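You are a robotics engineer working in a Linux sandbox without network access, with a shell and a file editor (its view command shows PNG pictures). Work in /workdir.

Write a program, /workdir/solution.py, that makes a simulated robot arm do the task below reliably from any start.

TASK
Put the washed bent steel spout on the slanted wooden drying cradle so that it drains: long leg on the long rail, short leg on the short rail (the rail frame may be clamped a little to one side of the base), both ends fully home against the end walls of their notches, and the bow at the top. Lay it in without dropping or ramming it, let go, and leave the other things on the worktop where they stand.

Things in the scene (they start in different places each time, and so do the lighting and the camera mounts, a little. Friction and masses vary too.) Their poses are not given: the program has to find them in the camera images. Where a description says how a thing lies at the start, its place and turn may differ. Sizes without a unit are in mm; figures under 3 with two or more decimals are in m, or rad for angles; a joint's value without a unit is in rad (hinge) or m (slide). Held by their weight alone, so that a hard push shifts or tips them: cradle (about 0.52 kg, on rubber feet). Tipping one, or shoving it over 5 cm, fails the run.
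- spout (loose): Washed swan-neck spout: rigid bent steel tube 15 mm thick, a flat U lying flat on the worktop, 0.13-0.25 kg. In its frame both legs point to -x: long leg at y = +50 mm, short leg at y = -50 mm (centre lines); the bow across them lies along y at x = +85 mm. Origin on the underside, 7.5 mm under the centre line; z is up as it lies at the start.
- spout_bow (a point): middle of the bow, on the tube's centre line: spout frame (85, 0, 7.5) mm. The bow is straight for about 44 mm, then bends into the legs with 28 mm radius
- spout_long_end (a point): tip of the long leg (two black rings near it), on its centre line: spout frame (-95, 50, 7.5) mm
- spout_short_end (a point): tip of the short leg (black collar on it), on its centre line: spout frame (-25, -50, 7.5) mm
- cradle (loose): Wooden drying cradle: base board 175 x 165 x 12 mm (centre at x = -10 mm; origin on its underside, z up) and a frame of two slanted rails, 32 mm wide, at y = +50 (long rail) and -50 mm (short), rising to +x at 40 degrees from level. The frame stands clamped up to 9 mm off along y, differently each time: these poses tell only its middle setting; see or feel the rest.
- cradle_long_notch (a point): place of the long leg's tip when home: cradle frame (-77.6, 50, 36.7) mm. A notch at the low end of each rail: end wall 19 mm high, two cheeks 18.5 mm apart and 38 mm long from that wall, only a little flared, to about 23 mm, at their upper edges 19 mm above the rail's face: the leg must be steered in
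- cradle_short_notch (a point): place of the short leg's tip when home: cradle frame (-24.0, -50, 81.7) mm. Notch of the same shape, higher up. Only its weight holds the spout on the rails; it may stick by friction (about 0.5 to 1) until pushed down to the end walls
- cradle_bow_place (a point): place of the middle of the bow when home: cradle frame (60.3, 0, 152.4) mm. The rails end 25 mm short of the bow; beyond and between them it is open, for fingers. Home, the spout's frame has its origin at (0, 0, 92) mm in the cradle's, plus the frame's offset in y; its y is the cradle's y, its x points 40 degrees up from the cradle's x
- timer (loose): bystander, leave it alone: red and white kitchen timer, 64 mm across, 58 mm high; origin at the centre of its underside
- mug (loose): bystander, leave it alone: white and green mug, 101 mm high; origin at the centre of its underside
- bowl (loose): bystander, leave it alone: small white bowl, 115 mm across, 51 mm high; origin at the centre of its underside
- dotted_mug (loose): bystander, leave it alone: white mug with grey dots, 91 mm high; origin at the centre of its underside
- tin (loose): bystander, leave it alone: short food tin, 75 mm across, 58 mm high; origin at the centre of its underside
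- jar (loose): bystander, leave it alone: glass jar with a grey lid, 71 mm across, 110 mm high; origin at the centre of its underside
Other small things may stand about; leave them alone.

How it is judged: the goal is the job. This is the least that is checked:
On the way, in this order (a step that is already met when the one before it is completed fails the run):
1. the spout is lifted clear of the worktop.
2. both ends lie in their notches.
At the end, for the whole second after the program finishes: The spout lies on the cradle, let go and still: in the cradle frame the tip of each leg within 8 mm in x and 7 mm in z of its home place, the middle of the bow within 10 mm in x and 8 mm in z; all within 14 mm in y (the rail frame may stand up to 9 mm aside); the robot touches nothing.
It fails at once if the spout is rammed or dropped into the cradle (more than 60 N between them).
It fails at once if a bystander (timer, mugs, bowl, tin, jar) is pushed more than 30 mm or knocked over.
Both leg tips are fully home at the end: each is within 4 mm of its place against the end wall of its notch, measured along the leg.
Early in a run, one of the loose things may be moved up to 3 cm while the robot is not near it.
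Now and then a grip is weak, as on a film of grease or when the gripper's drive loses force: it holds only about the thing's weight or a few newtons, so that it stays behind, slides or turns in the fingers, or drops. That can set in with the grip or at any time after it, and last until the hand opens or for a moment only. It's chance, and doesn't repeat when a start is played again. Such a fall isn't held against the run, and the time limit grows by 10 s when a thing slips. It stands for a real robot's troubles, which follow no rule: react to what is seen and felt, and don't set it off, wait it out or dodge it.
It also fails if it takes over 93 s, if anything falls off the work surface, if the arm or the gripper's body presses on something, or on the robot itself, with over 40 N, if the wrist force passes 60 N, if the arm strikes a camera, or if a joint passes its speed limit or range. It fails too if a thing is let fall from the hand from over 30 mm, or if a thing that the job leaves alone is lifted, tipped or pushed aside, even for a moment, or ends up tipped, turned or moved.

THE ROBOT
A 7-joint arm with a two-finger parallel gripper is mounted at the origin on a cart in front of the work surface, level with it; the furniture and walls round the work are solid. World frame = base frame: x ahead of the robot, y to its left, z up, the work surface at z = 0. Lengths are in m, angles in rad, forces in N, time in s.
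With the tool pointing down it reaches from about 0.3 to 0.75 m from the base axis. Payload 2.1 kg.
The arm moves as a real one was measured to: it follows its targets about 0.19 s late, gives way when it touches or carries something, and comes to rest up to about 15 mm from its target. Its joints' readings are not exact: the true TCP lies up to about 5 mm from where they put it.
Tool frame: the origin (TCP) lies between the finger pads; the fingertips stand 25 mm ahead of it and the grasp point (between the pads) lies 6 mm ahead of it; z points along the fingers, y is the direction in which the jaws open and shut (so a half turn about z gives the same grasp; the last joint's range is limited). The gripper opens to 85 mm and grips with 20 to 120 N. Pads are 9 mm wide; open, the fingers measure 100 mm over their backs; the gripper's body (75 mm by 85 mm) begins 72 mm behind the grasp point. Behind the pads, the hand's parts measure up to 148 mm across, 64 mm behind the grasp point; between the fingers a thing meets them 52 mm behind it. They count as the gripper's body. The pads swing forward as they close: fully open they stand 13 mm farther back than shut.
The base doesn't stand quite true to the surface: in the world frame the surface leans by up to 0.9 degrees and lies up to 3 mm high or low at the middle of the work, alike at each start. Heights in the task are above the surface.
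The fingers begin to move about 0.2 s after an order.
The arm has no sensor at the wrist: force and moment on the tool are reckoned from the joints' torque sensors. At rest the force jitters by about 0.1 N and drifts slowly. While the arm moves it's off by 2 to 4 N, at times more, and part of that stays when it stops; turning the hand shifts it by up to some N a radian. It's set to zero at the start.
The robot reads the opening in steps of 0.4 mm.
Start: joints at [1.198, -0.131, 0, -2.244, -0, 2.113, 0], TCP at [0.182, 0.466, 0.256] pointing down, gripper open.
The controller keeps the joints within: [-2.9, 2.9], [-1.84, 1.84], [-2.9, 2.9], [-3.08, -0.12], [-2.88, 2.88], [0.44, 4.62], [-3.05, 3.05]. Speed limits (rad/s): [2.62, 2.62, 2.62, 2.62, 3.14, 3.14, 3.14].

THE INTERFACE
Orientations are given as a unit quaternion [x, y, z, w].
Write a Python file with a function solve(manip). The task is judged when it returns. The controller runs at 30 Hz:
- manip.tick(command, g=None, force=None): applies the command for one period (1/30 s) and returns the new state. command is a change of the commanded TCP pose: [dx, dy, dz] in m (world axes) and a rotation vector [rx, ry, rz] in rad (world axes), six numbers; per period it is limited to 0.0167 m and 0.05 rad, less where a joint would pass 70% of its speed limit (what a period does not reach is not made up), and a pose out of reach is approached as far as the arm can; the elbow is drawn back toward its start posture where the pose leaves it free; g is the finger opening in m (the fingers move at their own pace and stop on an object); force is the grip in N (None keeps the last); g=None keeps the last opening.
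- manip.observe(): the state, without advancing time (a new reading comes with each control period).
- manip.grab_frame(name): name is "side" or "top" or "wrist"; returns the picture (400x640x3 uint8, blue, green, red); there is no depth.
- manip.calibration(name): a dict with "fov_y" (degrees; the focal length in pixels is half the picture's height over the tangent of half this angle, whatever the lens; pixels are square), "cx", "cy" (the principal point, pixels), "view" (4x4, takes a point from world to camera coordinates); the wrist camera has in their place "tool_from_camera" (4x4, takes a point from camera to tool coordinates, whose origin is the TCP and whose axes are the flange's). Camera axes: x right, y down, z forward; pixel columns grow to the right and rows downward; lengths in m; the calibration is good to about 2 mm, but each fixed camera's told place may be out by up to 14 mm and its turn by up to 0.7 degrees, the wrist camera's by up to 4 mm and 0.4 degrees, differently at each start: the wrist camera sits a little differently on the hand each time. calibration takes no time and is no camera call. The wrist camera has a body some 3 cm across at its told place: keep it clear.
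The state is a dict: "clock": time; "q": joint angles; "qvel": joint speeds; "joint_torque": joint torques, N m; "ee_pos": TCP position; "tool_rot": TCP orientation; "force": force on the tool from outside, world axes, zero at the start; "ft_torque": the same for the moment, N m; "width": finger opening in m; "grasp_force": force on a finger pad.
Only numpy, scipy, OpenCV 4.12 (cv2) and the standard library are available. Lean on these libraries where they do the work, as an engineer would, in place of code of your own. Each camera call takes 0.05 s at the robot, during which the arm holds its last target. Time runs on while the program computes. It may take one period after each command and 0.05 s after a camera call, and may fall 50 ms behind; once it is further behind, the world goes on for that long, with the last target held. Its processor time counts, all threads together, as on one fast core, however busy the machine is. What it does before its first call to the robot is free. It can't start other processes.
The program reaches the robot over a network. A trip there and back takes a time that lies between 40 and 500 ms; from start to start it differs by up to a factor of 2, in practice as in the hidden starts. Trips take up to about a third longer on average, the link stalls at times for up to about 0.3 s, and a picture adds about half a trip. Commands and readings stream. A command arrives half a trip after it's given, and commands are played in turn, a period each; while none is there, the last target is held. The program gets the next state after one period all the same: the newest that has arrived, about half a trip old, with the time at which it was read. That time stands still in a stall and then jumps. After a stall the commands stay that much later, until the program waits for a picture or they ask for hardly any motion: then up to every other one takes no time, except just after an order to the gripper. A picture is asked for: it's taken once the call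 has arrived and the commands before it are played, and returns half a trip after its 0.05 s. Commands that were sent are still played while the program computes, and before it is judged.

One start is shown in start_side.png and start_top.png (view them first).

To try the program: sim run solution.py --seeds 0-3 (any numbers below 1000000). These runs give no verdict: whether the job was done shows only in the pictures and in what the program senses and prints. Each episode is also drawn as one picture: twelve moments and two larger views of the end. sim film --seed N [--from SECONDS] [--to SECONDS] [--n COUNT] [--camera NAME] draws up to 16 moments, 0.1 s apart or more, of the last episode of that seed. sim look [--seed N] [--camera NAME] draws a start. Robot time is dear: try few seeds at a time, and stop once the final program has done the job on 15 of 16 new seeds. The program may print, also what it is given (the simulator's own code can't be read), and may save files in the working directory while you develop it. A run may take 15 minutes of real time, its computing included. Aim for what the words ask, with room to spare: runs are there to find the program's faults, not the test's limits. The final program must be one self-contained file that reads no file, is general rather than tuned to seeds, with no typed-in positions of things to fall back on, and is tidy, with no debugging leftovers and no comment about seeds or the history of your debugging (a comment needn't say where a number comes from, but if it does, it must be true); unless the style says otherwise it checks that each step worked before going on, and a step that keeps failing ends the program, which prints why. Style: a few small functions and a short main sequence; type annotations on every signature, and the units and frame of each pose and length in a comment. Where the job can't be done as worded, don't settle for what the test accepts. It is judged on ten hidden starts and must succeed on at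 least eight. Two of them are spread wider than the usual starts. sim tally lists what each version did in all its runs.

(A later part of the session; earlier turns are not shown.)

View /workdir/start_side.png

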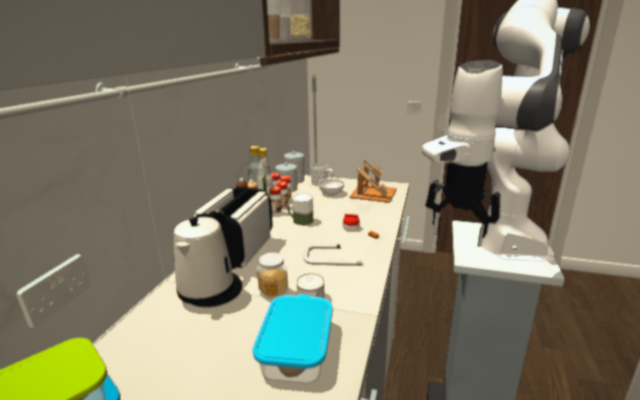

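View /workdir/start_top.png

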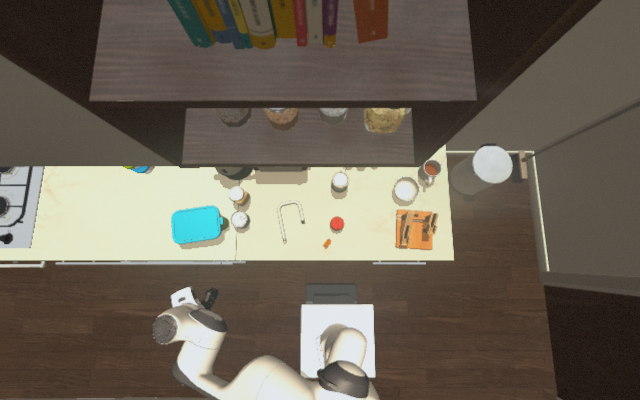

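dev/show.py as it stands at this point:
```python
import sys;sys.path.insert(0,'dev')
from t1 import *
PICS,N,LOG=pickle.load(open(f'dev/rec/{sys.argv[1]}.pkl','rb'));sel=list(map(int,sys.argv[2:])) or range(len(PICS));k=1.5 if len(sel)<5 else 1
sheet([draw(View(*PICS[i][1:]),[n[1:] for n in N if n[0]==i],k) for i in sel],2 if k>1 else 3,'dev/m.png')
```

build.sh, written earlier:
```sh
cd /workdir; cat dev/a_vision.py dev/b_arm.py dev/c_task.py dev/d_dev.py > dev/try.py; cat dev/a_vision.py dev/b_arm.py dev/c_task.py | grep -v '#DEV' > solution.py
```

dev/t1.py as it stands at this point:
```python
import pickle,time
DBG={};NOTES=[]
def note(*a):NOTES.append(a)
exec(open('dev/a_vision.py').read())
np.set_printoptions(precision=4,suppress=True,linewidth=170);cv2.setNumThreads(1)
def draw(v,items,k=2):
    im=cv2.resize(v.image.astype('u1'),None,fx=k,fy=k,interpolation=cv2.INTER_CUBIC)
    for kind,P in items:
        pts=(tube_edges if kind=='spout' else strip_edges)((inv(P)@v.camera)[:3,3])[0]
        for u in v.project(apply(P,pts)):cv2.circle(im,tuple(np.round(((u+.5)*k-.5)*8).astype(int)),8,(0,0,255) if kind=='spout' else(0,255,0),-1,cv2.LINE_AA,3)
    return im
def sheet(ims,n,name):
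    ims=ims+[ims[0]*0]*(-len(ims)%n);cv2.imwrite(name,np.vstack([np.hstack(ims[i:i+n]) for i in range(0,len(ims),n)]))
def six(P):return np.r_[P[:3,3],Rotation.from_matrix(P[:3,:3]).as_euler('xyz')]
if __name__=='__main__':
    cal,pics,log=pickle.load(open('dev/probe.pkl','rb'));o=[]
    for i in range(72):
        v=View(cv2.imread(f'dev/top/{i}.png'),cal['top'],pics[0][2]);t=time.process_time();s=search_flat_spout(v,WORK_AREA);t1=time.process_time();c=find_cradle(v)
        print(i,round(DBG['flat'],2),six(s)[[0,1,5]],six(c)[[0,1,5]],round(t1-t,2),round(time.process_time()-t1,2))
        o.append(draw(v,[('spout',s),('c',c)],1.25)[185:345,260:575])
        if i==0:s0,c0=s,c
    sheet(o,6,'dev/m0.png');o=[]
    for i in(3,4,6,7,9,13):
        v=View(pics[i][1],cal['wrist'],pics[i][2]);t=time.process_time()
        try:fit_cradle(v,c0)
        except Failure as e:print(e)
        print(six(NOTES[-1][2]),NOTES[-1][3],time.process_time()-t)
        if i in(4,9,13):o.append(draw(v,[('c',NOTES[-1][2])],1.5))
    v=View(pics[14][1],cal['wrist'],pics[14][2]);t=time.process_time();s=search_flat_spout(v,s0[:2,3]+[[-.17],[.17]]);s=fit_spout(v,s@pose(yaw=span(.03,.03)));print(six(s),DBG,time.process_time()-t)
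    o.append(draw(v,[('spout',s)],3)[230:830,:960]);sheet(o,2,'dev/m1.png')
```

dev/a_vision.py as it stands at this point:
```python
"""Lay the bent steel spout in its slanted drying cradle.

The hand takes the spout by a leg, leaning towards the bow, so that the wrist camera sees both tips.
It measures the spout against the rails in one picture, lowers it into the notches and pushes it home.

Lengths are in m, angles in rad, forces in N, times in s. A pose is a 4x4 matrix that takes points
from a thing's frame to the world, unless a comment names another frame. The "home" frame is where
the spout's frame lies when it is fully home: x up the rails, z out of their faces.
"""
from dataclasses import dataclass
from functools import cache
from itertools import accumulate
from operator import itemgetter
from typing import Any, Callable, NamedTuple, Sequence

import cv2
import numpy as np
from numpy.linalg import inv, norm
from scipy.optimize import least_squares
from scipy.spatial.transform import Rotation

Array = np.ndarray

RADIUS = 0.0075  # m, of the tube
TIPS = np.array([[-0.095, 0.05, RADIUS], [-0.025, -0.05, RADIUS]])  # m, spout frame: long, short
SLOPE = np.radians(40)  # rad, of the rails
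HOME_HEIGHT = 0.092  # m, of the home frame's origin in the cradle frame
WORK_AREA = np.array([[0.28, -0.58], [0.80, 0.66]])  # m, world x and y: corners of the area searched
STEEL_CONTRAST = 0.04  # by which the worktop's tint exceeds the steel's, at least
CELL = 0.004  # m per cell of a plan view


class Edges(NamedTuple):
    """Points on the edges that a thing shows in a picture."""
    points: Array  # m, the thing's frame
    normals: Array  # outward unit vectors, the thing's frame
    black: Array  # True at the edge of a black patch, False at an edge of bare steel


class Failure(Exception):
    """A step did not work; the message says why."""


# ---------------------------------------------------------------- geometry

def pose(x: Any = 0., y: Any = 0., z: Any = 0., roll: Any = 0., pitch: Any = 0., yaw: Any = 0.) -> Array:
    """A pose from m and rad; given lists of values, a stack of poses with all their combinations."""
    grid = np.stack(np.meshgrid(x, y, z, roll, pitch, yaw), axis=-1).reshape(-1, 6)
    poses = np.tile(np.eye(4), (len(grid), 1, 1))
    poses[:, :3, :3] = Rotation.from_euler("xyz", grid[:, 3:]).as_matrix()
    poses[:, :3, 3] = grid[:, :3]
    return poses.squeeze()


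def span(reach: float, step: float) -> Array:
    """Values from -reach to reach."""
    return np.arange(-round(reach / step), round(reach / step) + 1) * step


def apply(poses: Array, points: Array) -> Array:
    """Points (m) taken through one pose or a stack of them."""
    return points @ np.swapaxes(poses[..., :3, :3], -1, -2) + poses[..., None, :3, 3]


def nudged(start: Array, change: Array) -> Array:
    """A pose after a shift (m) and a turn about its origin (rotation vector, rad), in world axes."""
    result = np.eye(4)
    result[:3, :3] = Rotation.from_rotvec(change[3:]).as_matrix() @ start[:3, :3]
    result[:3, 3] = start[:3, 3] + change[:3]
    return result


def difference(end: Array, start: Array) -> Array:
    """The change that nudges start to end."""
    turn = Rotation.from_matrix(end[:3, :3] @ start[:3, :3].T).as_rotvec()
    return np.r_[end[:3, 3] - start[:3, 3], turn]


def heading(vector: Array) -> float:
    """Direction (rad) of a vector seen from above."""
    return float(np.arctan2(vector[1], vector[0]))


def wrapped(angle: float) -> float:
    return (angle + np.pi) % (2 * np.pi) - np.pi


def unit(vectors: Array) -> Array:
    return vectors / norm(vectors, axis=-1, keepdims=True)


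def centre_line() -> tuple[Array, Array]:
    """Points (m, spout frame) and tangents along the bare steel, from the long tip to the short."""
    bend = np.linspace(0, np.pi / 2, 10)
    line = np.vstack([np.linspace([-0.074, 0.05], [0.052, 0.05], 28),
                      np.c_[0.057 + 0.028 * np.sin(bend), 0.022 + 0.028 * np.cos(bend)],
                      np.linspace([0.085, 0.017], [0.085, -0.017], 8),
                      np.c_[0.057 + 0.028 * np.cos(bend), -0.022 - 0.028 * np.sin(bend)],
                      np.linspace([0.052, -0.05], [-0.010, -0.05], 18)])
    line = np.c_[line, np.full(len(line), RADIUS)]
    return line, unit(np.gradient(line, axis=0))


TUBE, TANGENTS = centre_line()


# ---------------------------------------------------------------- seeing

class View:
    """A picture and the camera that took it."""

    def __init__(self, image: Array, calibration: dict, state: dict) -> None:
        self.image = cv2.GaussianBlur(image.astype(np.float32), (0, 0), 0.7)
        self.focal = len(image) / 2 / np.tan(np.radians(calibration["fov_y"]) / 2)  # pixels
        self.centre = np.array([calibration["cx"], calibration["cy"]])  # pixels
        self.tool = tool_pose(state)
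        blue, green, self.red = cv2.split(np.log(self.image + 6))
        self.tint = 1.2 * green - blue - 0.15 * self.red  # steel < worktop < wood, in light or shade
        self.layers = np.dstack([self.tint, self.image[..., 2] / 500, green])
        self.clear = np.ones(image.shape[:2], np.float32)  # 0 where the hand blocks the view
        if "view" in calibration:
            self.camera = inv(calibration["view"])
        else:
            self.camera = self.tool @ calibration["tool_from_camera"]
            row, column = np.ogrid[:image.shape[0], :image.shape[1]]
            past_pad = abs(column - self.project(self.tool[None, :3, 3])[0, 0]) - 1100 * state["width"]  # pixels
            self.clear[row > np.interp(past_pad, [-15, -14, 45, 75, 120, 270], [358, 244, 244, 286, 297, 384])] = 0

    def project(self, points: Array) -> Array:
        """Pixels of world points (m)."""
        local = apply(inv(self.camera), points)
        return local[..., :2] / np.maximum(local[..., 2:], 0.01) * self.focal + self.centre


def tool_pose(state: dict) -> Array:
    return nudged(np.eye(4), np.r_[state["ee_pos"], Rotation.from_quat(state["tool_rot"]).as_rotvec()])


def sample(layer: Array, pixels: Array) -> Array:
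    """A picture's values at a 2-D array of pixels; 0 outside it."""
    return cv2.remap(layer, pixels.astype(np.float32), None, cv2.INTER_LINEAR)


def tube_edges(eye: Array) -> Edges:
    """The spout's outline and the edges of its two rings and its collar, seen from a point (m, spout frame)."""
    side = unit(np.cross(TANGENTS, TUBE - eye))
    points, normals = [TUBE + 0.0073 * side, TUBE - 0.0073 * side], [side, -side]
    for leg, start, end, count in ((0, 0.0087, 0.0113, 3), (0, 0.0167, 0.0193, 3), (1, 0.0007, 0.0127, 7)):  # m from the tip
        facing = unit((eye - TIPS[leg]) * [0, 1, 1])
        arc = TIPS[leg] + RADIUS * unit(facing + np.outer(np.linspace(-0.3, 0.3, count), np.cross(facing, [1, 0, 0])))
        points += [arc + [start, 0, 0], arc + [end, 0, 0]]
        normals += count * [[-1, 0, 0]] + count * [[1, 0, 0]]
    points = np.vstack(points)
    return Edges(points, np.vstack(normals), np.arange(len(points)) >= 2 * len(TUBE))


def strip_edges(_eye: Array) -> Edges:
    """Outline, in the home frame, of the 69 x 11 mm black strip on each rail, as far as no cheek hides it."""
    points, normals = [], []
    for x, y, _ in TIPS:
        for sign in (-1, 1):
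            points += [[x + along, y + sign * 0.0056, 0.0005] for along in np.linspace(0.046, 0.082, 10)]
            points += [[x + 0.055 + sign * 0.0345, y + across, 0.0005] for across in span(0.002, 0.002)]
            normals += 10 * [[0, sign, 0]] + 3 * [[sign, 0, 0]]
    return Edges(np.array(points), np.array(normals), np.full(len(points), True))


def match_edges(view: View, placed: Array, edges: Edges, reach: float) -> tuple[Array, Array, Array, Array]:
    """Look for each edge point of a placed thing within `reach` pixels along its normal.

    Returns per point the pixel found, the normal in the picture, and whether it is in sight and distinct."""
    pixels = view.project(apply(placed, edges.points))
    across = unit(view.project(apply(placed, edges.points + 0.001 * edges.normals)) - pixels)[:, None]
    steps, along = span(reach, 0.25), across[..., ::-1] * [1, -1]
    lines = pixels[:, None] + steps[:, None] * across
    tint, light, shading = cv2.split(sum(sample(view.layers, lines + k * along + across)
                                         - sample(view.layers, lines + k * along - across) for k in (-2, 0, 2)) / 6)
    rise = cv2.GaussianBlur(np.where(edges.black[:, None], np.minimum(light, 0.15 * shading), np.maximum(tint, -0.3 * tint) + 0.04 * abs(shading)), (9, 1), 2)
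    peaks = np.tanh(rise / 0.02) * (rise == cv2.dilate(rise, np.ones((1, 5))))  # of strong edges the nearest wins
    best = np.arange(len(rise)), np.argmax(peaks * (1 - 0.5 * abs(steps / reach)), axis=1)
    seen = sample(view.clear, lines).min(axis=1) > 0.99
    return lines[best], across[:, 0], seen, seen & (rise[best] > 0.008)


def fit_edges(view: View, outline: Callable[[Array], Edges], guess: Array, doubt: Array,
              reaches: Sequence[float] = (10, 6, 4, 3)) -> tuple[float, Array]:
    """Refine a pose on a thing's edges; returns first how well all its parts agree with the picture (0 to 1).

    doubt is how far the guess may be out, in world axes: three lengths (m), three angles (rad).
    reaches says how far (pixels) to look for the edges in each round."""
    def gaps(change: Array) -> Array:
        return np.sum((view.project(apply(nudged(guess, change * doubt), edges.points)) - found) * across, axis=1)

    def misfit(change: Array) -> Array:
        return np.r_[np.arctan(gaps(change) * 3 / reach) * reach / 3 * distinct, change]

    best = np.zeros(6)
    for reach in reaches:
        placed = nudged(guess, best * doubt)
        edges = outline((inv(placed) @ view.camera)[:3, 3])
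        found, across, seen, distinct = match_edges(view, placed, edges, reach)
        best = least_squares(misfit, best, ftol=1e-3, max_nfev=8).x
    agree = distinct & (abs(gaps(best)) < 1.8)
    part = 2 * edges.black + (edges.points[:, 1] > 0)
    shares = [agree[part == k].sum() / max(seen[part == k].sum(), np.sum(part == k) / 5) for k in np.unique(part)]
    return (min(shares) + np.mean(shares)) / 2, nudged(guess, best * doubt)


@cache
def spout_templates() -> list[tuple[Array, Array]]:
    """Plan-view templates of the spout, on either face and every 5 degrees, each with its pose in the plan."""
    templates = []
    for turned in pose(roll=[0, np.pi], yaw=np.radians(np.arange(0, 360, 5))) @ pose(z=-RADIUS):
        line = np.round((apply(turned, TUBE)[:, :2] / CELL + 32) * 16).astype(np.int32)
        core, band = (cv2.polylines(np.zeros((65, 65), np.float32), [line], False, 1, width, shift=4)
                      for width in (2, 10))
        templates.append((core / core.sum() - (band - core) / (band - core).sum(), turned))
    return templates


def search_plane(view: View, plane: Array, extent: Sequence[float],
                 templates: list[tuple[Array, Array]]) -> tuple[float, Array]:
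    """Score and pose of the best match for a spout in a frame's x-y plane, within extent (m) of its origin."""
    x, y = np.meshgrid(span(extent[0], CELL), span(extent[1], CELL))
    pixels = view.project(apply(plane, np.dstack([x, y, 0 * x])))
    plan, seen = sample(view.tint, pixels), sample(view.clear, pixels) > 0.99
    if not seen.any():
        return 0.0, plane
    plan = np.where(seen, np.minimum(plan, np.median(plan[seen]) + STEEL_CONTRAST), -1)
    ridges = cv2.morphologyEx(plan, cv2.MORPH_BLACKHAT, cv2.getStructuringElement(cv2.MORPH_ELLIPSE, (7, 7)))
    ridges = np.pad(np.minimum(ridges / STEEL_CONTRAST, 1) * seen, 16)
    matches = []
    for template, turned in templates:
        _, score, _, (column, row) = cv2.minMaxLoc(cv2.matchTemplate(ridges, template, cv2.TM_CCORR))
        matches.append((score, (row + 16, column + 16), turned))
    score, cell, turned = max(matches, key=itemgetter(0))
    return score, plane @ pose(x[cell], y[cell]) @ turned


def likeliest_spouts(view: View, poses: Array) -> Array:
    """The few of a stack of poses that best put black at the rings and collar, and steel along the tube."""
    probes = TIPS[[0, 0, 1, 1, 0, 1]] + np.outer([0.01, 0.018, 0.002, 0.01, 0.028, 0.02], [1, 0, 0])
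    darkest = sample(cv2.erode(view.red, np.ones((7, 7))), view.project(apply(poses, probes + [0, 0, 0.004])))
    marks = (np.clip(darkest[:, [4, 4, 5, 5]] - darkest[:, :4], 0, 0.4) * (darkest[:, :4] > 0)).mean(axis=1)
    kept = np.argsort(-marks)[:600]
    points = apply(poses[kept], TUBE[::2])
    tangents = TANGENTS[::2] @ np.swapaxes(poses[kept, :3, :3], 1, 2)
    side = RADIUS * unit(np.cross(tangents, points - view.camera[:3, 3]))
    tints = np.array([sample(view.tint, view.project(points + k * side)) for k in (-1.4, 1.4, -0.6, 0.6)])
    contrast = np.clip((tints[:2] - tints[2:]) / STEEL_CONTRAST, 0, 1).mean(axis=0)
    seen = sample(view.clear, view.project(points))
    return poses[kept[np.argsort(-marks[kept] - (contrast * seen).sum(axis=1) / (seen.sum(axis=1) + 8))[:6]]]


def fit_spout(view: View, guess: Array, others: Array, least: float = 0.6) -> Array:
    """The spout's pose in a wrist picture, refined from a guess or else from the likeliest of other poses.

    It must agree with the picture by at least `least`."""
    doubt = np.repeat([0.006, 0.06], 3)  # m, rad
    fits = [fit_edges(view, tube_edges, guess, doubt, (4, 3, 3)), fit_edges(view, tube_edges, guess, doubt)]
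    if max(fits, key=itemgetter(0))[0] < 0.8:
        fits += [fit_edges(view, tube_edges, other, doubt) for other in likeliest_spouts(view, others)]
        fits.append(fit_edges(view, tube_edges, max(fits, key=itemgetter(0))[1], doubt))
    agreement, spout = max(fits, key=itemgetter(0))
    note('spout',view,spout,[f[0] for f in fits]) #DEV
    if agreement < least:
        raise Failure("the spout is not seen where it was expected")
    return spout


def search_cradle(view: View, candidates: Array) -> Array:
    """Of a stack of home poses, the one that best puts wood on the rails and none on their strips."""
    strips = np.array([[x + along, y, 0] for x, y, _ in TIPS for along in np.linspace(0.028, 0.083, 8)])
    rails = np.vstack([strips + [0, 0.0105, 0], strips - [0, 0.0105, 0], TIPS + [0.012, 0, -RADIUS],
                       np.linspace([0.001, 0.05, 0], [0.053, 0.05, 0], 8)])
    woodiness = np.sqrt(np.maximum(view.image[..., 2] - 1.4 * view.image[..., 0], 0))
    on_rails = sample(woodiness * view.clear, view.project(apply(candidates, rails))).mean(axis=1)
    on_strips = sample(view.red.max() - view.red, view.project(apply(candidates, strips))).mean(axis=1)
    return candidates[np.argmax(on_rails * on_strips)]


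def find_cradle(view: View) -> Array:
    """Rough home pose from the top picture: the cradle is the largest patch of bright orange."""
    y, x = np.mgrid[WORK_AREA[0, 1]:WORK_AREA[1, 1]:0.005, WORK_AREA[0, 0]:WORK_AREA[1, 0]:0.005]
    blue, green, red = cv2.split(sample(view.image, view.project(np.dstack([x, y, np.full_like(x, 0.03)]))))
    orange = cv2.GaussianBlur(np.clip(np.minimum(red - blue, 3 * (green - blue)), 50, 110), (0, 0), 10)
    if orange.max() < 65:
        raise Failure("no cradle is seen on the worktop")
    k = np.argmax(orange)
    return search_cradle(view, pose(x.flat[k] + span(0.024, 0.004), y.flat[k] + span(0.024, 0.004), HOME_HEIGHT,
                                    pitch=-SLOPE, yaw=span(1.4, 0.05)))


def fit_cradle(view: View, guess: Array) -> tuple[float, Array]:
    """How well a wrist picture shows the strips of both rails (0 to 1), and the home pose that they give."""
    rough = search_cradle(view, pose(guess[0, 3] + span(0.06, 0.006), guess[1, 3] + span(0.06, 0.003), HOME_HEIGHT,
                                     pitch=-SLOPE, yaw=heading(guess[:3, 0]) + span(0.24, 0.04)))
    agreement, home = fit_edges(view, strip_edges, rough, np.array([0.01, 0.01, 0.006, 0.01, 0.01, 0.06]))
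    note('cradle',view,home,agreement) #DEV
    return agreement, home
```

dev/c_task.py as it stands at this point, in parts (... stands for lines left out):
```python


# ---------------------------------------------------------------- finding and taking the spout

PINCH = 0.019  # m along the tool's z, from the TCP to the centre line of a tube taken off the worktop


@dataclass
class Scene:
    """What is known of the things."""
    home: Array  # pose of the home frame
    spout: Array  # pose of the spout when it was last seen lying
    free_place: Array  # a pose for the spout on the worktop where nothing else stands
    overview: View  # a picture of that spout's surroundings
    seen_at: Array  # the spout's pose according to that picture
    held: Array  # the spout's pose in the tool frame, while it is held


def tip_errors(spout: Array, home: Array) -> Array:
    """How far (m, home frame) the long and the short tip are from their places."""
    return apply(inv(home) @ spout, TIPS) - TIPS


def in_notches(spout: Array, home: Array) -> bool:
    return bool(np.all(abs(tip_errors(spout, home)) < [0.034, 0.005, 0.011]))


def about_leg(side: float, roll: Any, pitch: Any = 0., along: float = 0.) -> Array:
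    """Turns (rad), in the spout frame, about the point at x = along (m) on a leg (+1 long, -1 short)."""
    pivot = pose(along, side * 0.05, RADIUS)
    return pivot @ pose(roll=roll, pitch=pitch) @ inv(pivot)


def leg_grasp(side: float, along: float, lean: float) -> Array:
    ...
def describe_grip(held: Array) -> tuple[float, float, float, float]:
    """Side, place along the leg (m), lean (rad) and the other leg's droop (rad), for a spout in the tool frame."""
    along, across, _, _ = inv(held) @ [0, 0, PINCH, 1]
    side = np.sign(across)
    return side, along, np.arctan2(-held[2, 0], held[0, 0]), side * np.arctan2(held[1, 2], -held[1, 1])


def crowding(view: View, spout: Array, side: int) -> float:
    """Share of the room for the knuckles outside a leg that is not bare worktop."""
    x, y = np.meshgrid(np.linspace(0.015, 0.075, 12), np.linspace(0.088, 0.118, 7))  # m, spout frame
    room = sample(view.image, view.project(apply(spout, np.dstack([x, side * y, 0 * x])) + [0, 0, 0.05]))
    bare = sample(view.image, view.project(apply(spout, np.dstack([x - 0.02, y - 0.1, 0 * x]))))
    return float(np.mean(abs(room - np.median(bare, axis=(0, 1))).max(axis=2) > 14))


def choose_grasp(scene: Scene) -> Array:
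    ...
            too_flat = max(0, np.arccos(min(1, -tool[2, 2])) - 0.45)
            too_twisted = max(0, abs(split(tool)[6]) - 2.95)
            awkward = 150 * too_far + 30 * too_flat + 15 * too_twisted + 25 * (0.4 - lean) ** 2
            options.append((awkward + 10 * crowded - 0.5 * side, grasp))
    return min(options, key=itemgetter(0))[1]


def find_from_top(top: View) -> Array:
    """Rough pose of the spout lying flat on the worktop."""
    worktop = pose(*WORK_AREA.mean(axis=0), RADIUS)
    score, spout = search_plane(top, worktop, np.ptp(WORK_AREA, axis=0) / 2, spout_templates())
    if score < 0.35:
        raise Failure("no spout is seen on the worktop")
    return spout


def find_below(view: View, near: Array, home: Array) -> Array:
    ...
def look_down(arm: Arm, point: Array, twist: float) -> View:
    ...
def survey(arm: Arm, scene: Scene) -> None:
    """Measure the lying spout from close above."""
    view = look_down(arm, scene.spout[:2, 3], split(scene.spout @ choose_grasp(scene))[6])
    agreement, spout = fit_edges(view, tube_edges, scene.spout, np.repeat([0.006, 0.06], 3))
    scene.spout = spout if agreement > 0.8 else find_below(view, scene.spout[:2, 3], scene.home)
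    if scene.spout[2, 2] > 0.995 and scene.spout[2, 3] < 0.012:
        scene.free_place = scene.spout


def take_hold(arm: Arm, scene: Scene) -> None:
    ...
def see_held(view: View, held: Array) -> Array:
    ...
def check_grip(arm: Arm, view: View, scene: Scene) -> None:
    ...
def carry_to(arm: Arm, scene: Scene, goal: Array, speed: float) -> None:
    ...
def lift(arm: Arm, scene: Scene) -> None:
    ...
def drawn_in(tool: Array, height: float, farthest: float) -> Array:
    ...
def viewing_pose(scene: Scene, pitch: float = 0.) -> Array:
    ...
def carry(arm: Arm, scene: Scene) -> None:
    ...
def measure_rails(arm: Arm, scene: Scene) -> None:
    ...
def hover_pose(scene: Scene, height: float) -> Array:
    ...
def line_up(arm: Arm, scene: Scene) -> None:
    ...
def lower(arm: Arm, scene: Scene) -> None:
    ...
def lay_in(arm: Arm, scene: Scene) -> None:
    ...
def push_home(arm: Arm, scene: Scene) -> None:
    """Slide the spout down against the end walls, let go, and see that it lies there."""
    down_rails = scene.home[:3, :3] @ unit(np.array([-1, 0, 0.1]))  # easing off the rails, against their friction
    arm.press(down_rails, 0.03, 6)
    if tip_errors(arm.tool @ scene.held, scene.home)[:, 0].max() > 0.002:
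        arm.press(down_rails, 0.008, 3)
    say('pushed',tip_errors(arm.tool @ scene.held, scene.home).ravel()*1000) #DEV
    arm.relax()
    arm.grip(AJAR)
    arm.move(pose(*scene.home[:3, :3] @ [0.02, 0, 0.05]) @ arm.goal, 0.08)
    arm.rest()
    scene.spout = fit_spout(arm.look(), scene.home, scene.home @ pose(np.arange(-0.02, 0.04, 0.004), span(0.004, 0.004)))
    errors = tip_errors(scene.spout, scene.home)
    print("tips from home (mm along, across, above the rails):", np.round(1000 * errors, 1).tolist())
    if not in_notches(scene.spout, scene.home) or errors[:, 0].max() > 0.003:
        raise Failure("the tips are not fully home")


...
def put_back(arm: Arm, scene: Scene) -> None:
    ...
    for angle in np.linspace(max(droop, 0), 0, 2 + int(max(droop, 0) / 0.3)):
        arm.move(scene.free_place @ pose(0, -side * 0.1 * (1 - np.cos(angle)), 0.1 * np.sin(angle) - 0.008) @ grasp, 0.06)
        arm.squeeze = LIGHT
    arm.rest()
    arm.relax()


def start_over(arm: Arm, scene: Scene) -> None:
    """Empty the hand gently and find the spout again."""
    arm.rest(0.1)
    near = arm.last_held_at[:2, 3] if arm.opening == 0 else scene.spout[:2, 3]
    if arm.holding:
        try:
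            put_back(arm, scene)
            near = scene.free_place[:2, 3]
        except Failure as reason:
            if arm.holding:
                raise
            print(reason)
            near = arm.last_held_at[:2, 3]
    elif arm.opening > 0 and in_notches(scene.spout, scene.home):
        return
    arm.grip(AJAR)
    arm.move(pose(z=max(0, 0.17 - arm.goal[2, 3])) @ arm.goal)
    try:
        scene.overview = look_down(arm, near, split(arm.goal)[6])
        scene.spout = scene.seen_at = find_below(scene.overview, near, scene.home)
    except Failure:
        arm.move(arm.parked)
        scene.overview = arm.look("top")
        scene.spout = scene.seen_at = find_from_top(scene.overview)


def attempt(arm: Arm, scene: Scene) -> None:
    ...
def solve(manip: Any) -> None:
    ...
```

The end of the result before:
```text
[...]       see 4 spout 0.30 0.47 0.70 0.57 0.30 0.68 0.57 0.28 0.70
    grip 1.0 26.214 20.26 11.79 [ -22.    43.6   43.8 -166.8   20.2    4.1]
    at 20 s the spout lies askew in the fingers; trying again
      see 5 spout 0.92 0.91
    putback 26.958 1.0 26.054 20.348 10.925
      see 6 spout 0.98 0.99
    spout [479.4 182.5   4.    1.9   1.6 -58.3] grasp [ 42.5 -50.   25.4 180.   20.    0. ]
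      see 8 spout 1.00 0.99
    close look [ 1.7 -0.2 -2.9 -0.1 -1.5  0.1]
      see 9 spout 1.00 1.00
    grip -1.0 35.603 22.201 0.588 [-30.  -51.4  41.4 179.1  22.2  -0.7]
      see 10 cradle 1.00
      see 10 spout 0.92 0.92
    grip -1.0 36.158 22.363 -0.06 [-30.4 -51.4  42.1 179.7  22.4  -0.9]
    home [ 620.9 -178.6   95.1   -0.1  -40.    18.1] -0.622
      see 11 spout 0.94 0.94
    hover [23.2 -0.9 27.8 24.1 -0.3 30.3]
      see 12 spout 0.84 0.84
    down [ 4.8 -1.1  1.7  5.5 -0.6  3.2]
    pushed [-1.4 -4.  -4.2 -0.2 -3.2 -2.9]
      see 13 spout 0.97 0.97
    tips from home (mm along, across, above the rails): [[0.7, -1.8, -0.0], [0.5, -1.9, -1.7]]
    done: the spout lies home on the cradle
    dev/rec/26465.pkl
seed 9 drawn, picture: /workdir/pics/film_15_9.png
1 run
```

```bash
cd /workdir; python3 dev/show.py 17898 4 5 6 7 8 9; sim film --seed 8 --from 28 --to 33 --n 12 --camera wrist
```

View /workdir/dev/m.png

View /workdir/pics/film_14_8.png

```text
picture: /workdir/pics/part_1_8.png
```

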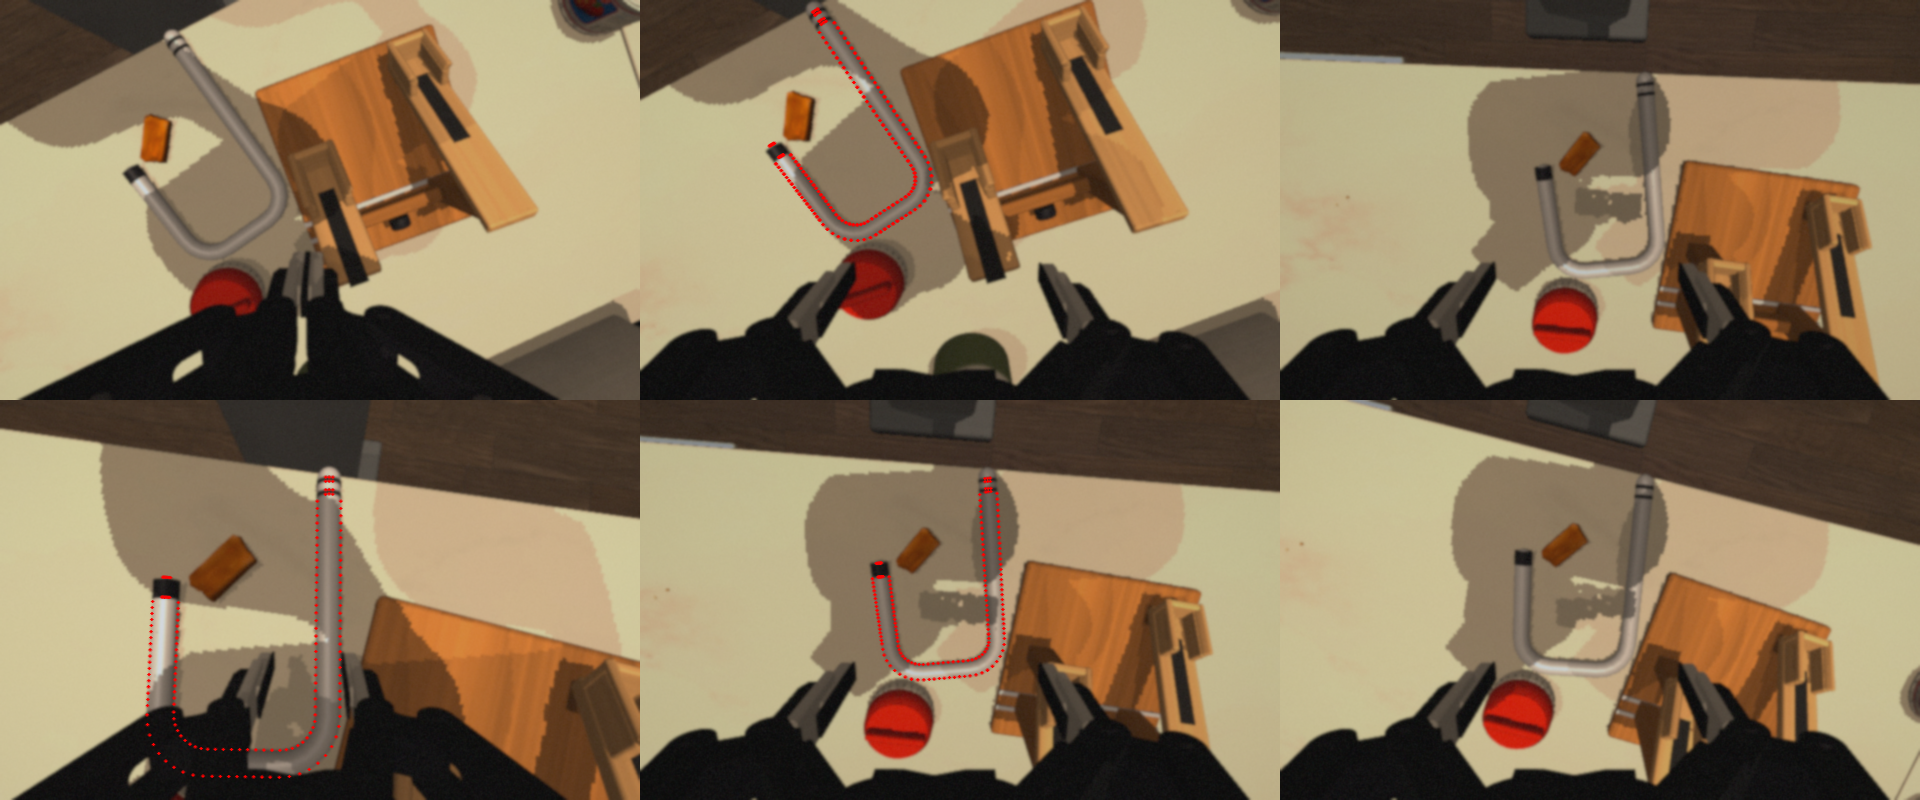

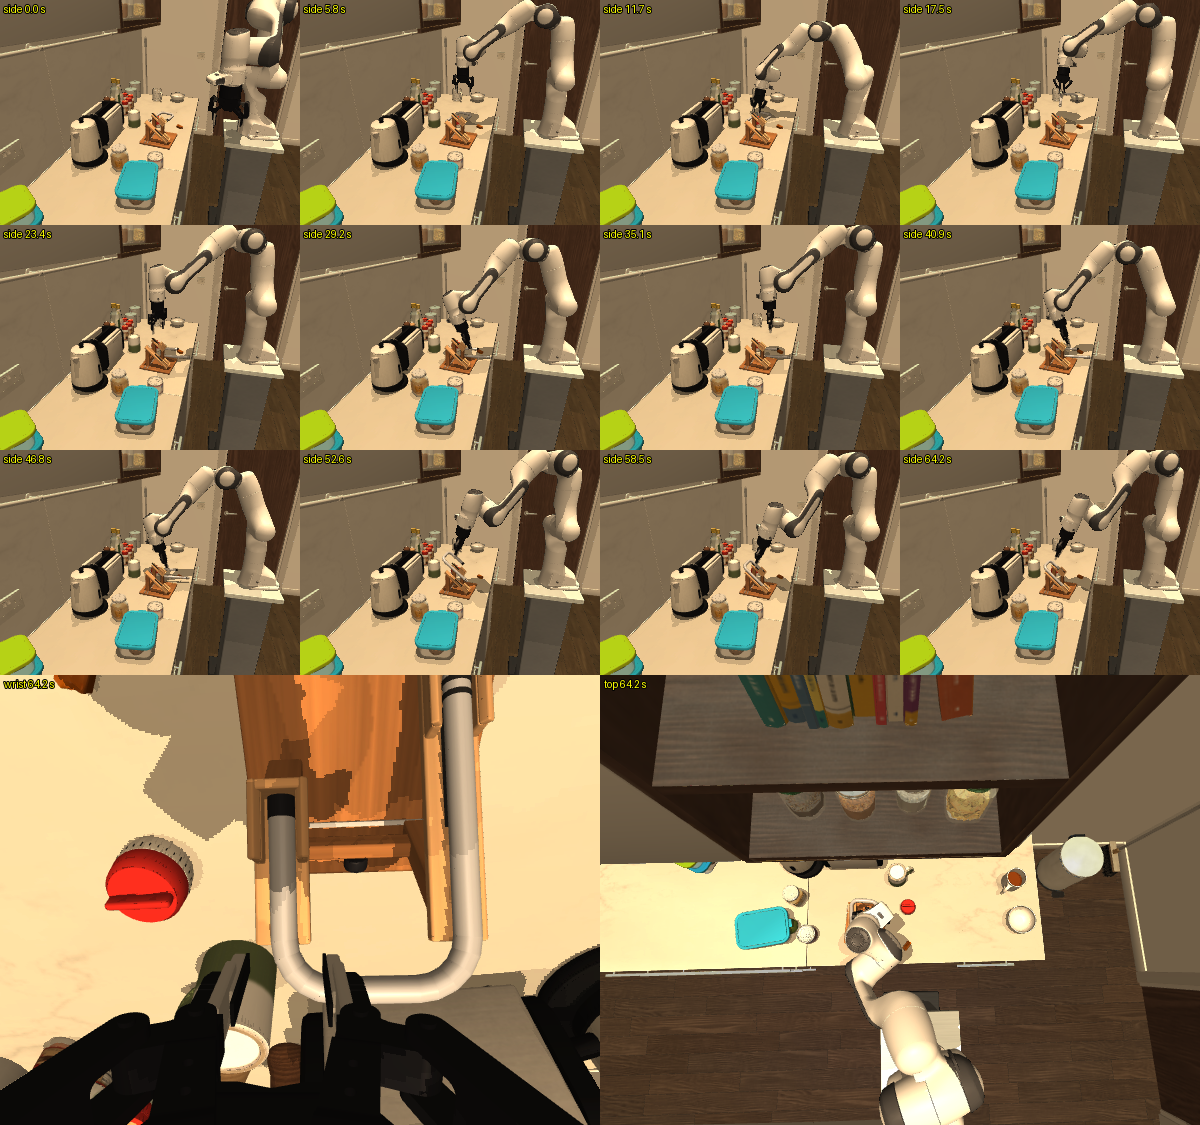

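```bash
cd /workdir; python3 - <<'E'
s=open('dev/a_vision.py').read()
a=s.index('    part = 2 * edges.black');b=s.index('    return (min(shares)')
s=s[:a]+'''    long_side = edges.points[:, 1] > 0
    parts = [long_side, ~long_side, edges.black]
    parts += [marks for marks in (edges.black & long_side, edges.black & ~long_side) if seen[marks].any()]
    shares = [agree[part].sum() / max(seen[part].sum(), part.sum() / 5) for part in parts]
'''+s[b:]
open('dev/a_vision.py','w').write(s)

s=open('dev/c_task.py').read()
a=s.index('    free_place: Array');b=s.index('def tip_errors')
s=s[:a]+'''    top: View  # the picture from above at the start
    top_spout: Array  # pose of the spout according to that picture
    first_place: Array  # pose of the spout where it first lay, which is clear of other things
    held: Array  # pose of the spout in the tool frame, while it is held
    surveyed: bool = False  # whether first_place has been measured from close by


'''+s[b:]
a=s.index('def crowding');b=s.index('def find_from_top')
s=s[:a]+'''def crowding(scene: Scene, side: int) -> float:
    """Share of the room for the knuckles outside a leg that was not bare worktop in the top picture."""
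    top, spout = scene.top, scene.top_spout @ inv(scene.first_place) @ scene.spout
    x, y = np.meshgrid(np.linspace(0.015, 0.075, 12), np.linspace(0.088, 0.118, 7))  # m, spout frame
    room = sample(top.image, top.project(apply(spout, np.dstack([x, side * y, 0 * x])) + [0, 0, 0.05]))
    bare = sample(top.image, top.project(apply(scene.top_spout, np.dstack([x - 0.02, y - 0.1, 0 * x]))))
    unlike = abs(room - np.median(bare, axis=(0, 1)))
    return float(np.mean(unlike.max(axis=2) > 14) + np.mean(np.ptp(unlike, axis=2) > 45))


def awkwardness(tool: Array, home: Array) -> float:
    """Cost of a tool pose that nears the back row or the cradle, or the limits of the arm."""
    hand = apply(tool, HAND)
    x, y, z = apply(inv(home @ pose(pitch=SLOPE) @ pose(z=-HOME_HEIGHT)), hand).T  # m, cradle frame
    cradle_top = np.maximum(0.02, np.minimum(0.14, 0.125 + x * np.tan(SLOPE)) * (abs(y) < 0.08))  # m
    in_cradle = np.min([0.1 - abs(x + 0.01), 0.095 - abs(y), cradle_top - z], axis=0).max()  # m
    reach = norm(apply(tool, WRIST)[0, :2])  # m
    lengths = [hand[:, 0].max() - BACK_ROW, reach - WRIST_REACH, 0.39 - reach, 3 * in_cradle]  # m too far
    angles = [2 * (np.arccos(min(1, -tool[2, 2])) - 0.45), abs(split(tool)[6]) - 2.95]  # rad of lean and twist too many
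    return 150 * np.maximum(lengths, 0).sum() + 15 * np.maximum(angles, 0).sum()


def choose_grasp(scene: Scene) -> Array:
    """Tool pose in the spout frame, about abreast of the centre of mass, with the jaws near level.

    Best is the long leg and half the rails' slope. A spout that must be turned over is taken by its long tip."""
    if upside_down(scene.spout):
        return about_leg(1, np.pi) @ leg_grasp(1, BOW - TURNING_RADIUS, 0) @ pose(yaw=np.pi)
    roll = np.arctan2(scene.spout[2, 1], scene.spout[2, 2])
    options = []
    for side, along in ((1, 0.024), (-1, 0.036)):
        side_cost = 10 * crowding(scene, side) - 0.7 * side
        for lean in np.radians([-15, 0, 10, 15, 20]):
            grasp = about_leg(side, np.clip(roll, -0.25, 0.25) - roll) @ leg_grasp(side, along, lean)
            options.append((side_cost + 25 * (0.4 - lean) ** 2 + awkwardness(scene.spout @ grasp, scene.home), grasp))
    return min(options, key=itemgetter(0))[1]


'''+s[b:]
s=s.replace('''taken off the worktop
''','''taken off the worktop
BOW = 0.085  # m, x of the bow in the spout frame
TURNING_RADIUS = 0.15  # m from the bow to where the long leg is held for turning the spout over
BACK_ROW = 0.72  # m, world x behind which the tall appliances stand
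# Outermost points of the fingers, knuckles, body and wrist handle (m, tool frame).
HAND = np.array([[x, side * y, z] for side in (1, -1) for x, y, z in (
    (0, 0.025, 0.02), (0, 0.055, -0.035), (0, 0.066, -0.06), (0.04, 0.02, -0.07), (-0.04, 0.02, -0.07),
    (0.045, 0, -0.15))] + [[0.075, 0.075, -0.18]])
''',1)
s=s.replace('''def about_leg''','''def upside_down(spout: Array) -> bool:
    """Whether the spout lies about flat on its wrong face."""
    return bool(spout[2, 2] < -0.98)


def about_leg''')
s=s.replace('''    if scene.spout[2, 2] > 0.995 and scene.spout[2, 3] < 0.012:
        scene.free_place = scene.spout
''','''    if not scene.surveyed:
        scene.first_place, scene.surveyed = scene.spout, True
''').replace('free_place','first_place').replace('[:72:2]','[::2]').replace('[0.02, 0, 0.05]','[0, 0, 0.05]')
s=s.replace('''    say('putback\'''','''    if abs(droop) > 2.2:  # upside down: it is laid so, each leg in the other's place
        side, droop = -side, wrapped(np.pi - droop)
    say('putback\'''')
a=s.index('def start_over');b=s.index('def solve')
s=s[:a]+'''def turn_over(arm: Arm, scene: Scene) -> None:
    """Stand the spout on its bow and lay it down the other way on the same spot; its tip pivots between the pads."""
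    take_hold(arm, scene)
    start, bowward = arm.goal, unit(scene.spout[:2, 0])
    arm.squeeze = LIGHT
    rise = [(TURNING_RADIUS * (1 - np.cos(angle)), TURNING_RADIUS * np.sin(angle) - 0.004)
            for angle in np.linspace(0, np.pi / 2, 6)]  # m from the start: towards the bow, up
    lifted = [*rise, (TURNING_RADIUS, TURNING_RADIUS + 0.025)]
    laid = [(2 * (TURNING_RADIUS - BOW) - ahead, up) for ahead, up in reversed(lifted)]
    for ahead, up in lifted[1:] + laid:
        arm.move(pose(*ahead * bowward, up) @ start, 0.1)
    arm.rest()
    arm.relax()
    let_go(arm)
    scene.spout = pose(*scene.spout[:2, 3], yaw=heading(-bowward))


def let_go(arm: Arm) -> None:
    """Open the fingers and raise them clear."""
    arm.grip(AJAR)
    arm.move(pose(z=max(0, 0.17 - arm.goal[2, 3])) @ arm.goal)


def start_over(arm: Arm, scene: Scene) -> None:
    """Empty the hand gently and find the spout again."""
    arm.rest(0.1)
    if arm.holding:
        try:
            put_back(arm, scene)
            let_go(arm)
            scene.spout = scene.first_place
            return
        except Failure:
            if arm.holding:
                raise
    near = arm.last_held_at[:2, 3] if arm.opening == 0 else scene.spout[:2, 3]
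    let_go(arm)
    try:
        scene.spout = find_below(look_down(arm, near, split(arm.goal)[6]), near, scene.home)
    except Failure:
        arm.move(arm.parked)
        scene.spout = find_from_top(arm.look("top"))


def attempt(arm: Arm, scene: Scene) -> None:
    """Do what is left of the job, from wherever the spout lies."""
    if in_notches(scene.spout, scene.home):
        take_hold(arm, scene)
    else:
        survey(arm, scene)
        if upside_down(scene.spout):
            turn_over(arm, scene)
            survey(arm, scene)
        take_hold(arm, scene)
        lift(arm, scene)
        carry(arm, scene)
        lay_in(arm, scene)
    push_home(arm, scene)


'''+s[b:]
s=s.replace('''    arm.rest(0.1)
    if arm.holding:
        try:''','''    arm.rest(0.1)
    if arm.opening > 0 and in_notches(scene.spout, scene.home):
        return
    if arm.holding:
        try:''')
s=s.replace('''    scene.spout = fit_spout(arm.look(), scene.home, scene.home @ pose(np.arange(-0.02, 0.04, 0.004), span(0.004, 0.004)))''','''    scene.spout = scene.home  # where to look again if it is not seen now
    scene.spout = fit_spout(arm.look(), scene.home, scene.home @ pose(span(0.036, 0.002), span(0.008, 0.002)))''')
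s=s.replace('''    if upside_down(scene.spout):
        return about_leg''','''    if in_notches(scene.spout, scene.home):
        return leg_grasp(1, 0.024, SLOPE / 2)
    if upside_down(scene.spout):
        return about_leg''')
open('dev/c_task.py','w').write(s)
E
sh dev/build.sh; OMP_NUM_THREADS=1 python3 dev/t9.py | grep -v 'bad 0 wide 0'
(cat dev/try.py; cat <<'E'
_att=attempt;_ud=upside_down
def attempt(arm,scene):
    global attempt,choose_grasp
    attempt=_att;cg=choose_grasp;choose_grasp=lambda s:leg_grasp(1,BOW-TURNING_RADIUS,0)@pose(yaw=np.pi)
    survey(arm,scene);turn_over(arm,scene);choose_grasp=cg;print('flipped at',arm.state['clock']);_att(arm,scene)
E
) > dev/try_flip.py; sim run dev/try_flip.py --seeds 12 | grep -v -e '^    miss'
```

```text
dev/rec/17634.pkl 7 held=True 0.83 [0.9 1.2 2.1] bad 1 wide 0
dev/rec/17898.pkl 11 held=True 0.98 [0.1 0.  0.5] bad 0 wide 1
81 [77.2  1.   1.  48. ]
seed 12: ran (74.78 s, 5.28 s of it while the program computed)
  peaks (forces smoothed over 0.04 s; joint_speed as a share of its limit): {'wrist_N': 15.92, 'joint_speed': 0.47}
  printed:
      see 1 spout 1.00 1.00
    spout [566.5 197.3   3.1   4.1  -0.9 -85.8] grasp [ -65.    50.    26.5 -180.     0.  -180. ]
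      see 2 spout 0.97 0.98
    close look [-0.8 -2.1  2.5 -1.8  0.6  0.2]
    press 10.825 5.466 [  0.1   0.6 -10.8   0.8   1.3   0.3]
    touch [-0.1 -0.6 -5.7 -0.8 -1.3 -0.3]
    at 14 s the spout slipped out of the hand; trying again
      see 3 spout 1.00 1.00
    spout [584.3 197.    4.1   4.3  -1.6 -88.9] grasp [ -65.    50.    26.5 -180.     0.  -180. ]
      see 5 spout 1.00 0.99
    close look [-0.6 -2.3  1.7 -1.8  1.5  0.2]
    press 26.2 4.542 [  0.1   0.2 -10.8   0.3   1.2   0.3]
    touch [-0.1 -0.2 -5.7 -0.3 -1.2 -0.3]
      see 6 spout 0.97 0.97
    grip 1.0 -65.689 -174.558 -179.0 [ -65.6  -49.8   26.5 -179.    -5.4  179.6]
    at 30 s the spout lies askew in the fingers; trying again
      see 7 spout 0.96 0.96
    putback 38.342 -1.0 -65.795 -174.574 2.782
      see 8 spout 0.19 0.18 0.19 0.19 0.19 0.19 0.57 0.18 0.57
      see 8 spout 0.19 0.18 0.23 0.06 0.08 0.11 0.16 0.10 0.20
    at 49 s the spout is not seen where it was expected; trying again
      see 9 spout 0.19 0.19 0.19 0.19 0.19 0.57 0.19 0.19 0.57
      see 9 spout 0.19 0.19 0.23 0.09 0.06 0.10 0.11 0.21 0.21
      see 11 spout 0.90 0.95
    spout [568.  325.4   5.    0.8  -1.   92.7] grasp [ -65.    50.    26.5 -180.     0.  -180. ]
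      see 12 spout 1.00 1.00
    close look [ 1.  -1.5  1.  -0.2  0.9  0.2]
    press 70.225 7.558 [ 0.7 -0.1 -9.7 -2.1  1.1  6.1]
    touch [-0.7  0.1 -6.8  2.1 -1.1 -6.1]
      see 13 spout 0.92 1.00
    grip 1.0 -63.96 -174.768 -178.143 [ -64.6  -48.3   27.8 -178.    -5.2  178.7]
    giving up: the spout lies askew in the fingers
    dev/rec/24119.pkl
seed 12 drawn, picture: /workdir/pics/film_16_12.png
1 run
```

```bash
cd /workdir; sim film --seed 12 --from 11.4 --to 14.4 --n 16 --camera wrist; python3 - <<'E'
import pickle,numpy as np
np.set_printoptions(precision=1,suppress=True)
P,N,LOG=pickle.load(open(f'dev/rec/24119.pkl','rb'))
for g,t,s in LOG[::3]:
    if 11<s['clock']<14.5: print(round(s['clock'],2),g[:3,3]*1000,s['ee_pos']*1000,s['force'],round(s['width'],4),round(s['grasp_force']))
E
```

View /workdir/pics/part_2_12.png

```text
picture: /workdir/pics/part_2_12.png
11.05 [607.7 266.2  28. ] [607.6 266.2  27.9] [-3.2 -1.5  7. ] 0.0329 3
11.13 [607.7 266.2  28. ] [607.6 266.2  27.9] [-3.2 -1.5  7.2] 0.0329 3
11.23 [607.7 266.2  28. ] [607.6 266.2  27.9] [-3.3 -1.7  7.3] 0.0329 3
11.35 [607.7 266.2  28. ] [607.6 266.2  27.9] [-3.3 -1.7  7.6] 0.0329 3
11.44 [607.7 266.2  28. ] [607.7 266.2  28. ] [-3.8 -1.9  6.6] 0.0329 3
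11.54 [607.7 266.2  28. ] [607.8 266.3  28.1] [-12.5  -3.2  14.8] 0.0318 7
11.6 [607.7 266.2  28. ] [605.4 266.7  28.8] [-2.2  0.4  1. ] 0.0234 0
11.63 [607.7 266.2  28. ] [606.  267.3  29.3] [-0.9  1.5 -0.3] 0.0183 0
11.73 [607.7 266.2  28. ] [607.2 267.5  30. ] [-1.5  0.6  0.2] 0.0092 80
11.96 [607.7 266.2  28. ] [607.6 266.7  30. ] [-1.1  0.7  0.6] 0.0092 80
12.06 [607.7 265.7  30.7] [607.6 266.6  30. ] [-0.9  0.5  0.5] 0.0092 80
12.13 [607.8 263.7  42.1] [607.6 266.6  30. ] [-0.9  0.4  0.3] 0.0092 80
12.23 [608.  261.2  56.6] [607.6 266.6  29.9] [-0.9  0.3  0.3] 0.0092 80
12.36 [608.2 259.3  67.8] [607.6 266.6  29.9] [-0.9  0.4  0.5] 0.0092 80
12.45 [608.3 258.5  70.9] [607.6 266.6  29.9] [-1.   0.3  0.6] 0.0092 80
12.55 [608.6 254.7  78.5] [607.7 266.6  30. ] [-1.5  0.4  0.4] 0.0092 80
12.64 [609.  248.3  91. ] [608.1 266.4  30.3] [-1.6  0.7 -1.1] 0.011 52
12.76 [609.5 241.9 103.6] [609.7 265.9  31.7] [-1.7  0.1 -1. ] 0.0143 7
12.86 [609.9 238.  111.4] [612.7 265.3  37.3] [-1.1  0.2 -2.2] 0.0143 7
12.88 [609.9 237.1 112.6] [613.5 265.3  38.8] [-2.   0.3 -1. ] 0.0143 8
13.06 [610.4 231.1 118.6] [619.  263.7  58.9] [-1.  -0.2 -1.1] 0.0143 8
13.07 [611.2 221.2 128.6] [619.1 263.6  59.7] [-1.4 -0.5 -1. ] 0.0143 8
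13.17 [611.9 211.3 138.6] [620.3 262.2  68.3] [-1.1  0.6 -1. ] 0.0143 8
13.33 [612.4 205.1 144.8] [622.6 255.8  83.6] [-2.3  0.2 -1.4] 0.0143 8
13.43 [612.5 203.9 145.6] [624.  250.5  94. ] [-1.8  0.2 -0.8] 0.0143 8
13.53 [613.1 196.3 149.5] [625.  245.4 103.8] [-2.  -0.2 -0.1] 0.0143 6
13.66 [613.7 188.3 153.6] [625.4 240.9 111.7] [-1.2  0.4 -0.3] 0.0 0
13.72 [613.7 188.3 153.6] [625.4 237.9 114.8] [-1.7  0.1 -0.1] 0.0 0
13.8 [613.7 188.3 153.6] [625.7 232.8 119.1] [-0.9  0.5 -0.5] 0.0 0
13.9 [613.7 188.3 153.6] [627.  223.7 127.1] [-0.8  0.4  0. ] 0.0 0
14.0 [613.7 188.3 153.6] [628.4 214.7 135.8] [-1.2 -1.   0.3] 0.0 0
14.13 [613.7 188.3 153.6] [628.8 207.5 143.2] [-1.3  0.4  0.8] 0.0 0
14.23 [613.7 188.3 153.6] [628.4 202.3 146.2] [-1.   0.9 -0.8] 0.0 0
14.33 [613.7 188.3 153.6] [628.6 196.7 148.5] [-0.7 -0.6  0.4] 0.0 0
14.45 [613.7 188.3 153.6] [628.6 193.3 149.7] [-0.9 -1.   0.4] 0.0 0
```

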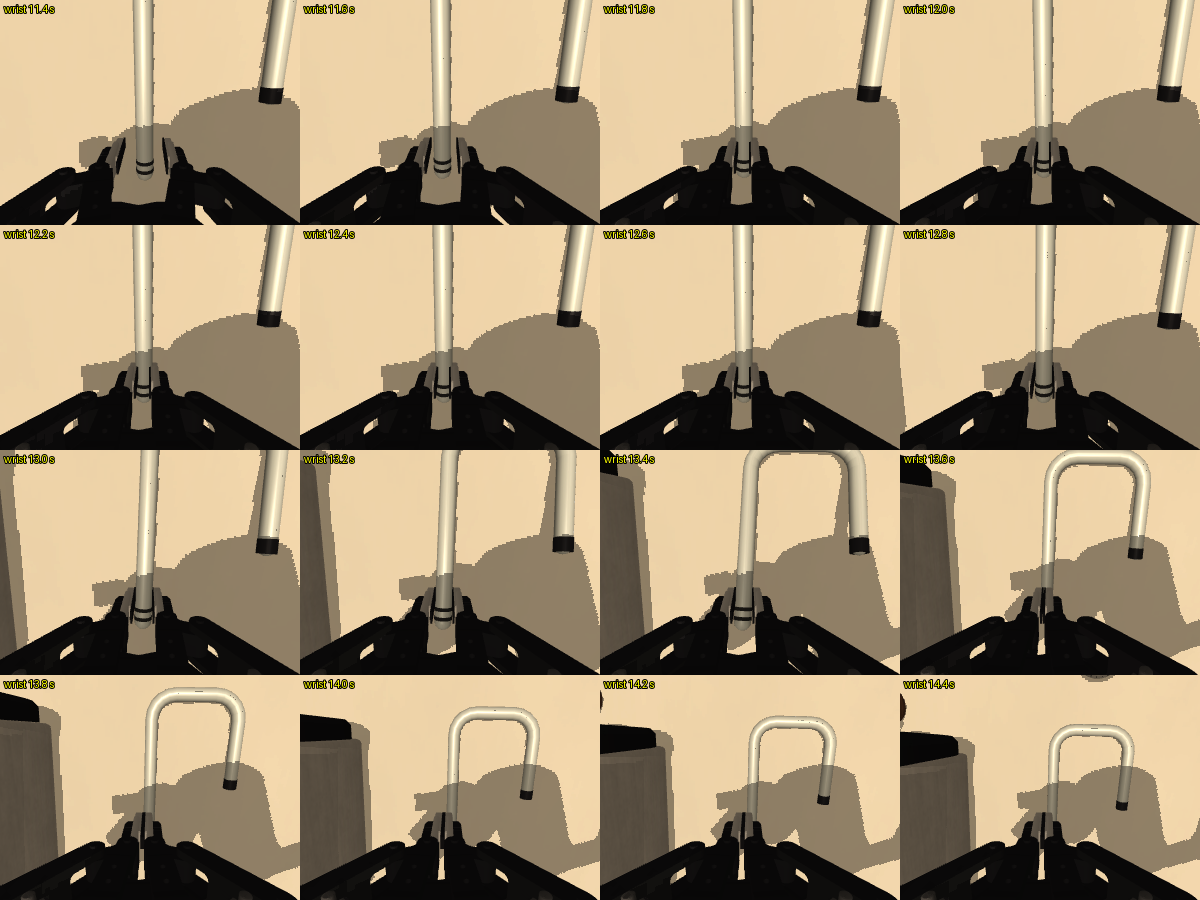

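```bash
cd /workdir; cat > dev/gf.py <<'E'
import pickle,sys
for f in sys.argv[1:]:
    P,N,L=pickle.load(open(f'dev/rec/{f}.pkl','rb'));last=-99;o=[]
    for g,t,s in L:
        if abs(s['grasp_force']-last)>5:last=s['grasp_force'];o.append((round(s['clock'],1),round(last)))
    print(f,o)
E
python3 dev/gf.py 26465 24119 17898
```

```text
26465 [(0.7, 0), (11.8, 61), (11.8, 80), (19.8, 70), (20.7, 5), (21.4, 18), (21.4, 71), (21.5, 81), (31.5, 27), (31.6, 0), (43.7, 5), (43.8, 16), (43.9, 80), (62.6, 22), (62.7, 0)]
24119 [(0.6, 0), (11.5, 7), (11.6, 0), (11.7, 15), (11.7, 75), (12.6, 80), (12.6, 52), (12.7, 17), (12.7, 7), (13.6, 0), (25.8, 6), (25.9, 0), (26.9, 11), (26.9, 0), (27.0, 45), (27.1, 80), (43.4, 0), (71.1, 15), (71.1, 77)]
17898 [(0.6, 0), (12.7, 8), (12.8, 0), (12.9, 46), (12.9, 76), (12.9, 81), (17.7, 40), (17.7, 24), (17.8, 5), (18.2, 0), (30.7, 6), (34.0, 0), (44.6, 5), (44.7, 62), (44.7, 80), (60.0, 55), (60.1, 39), (60.1, 0)]
```

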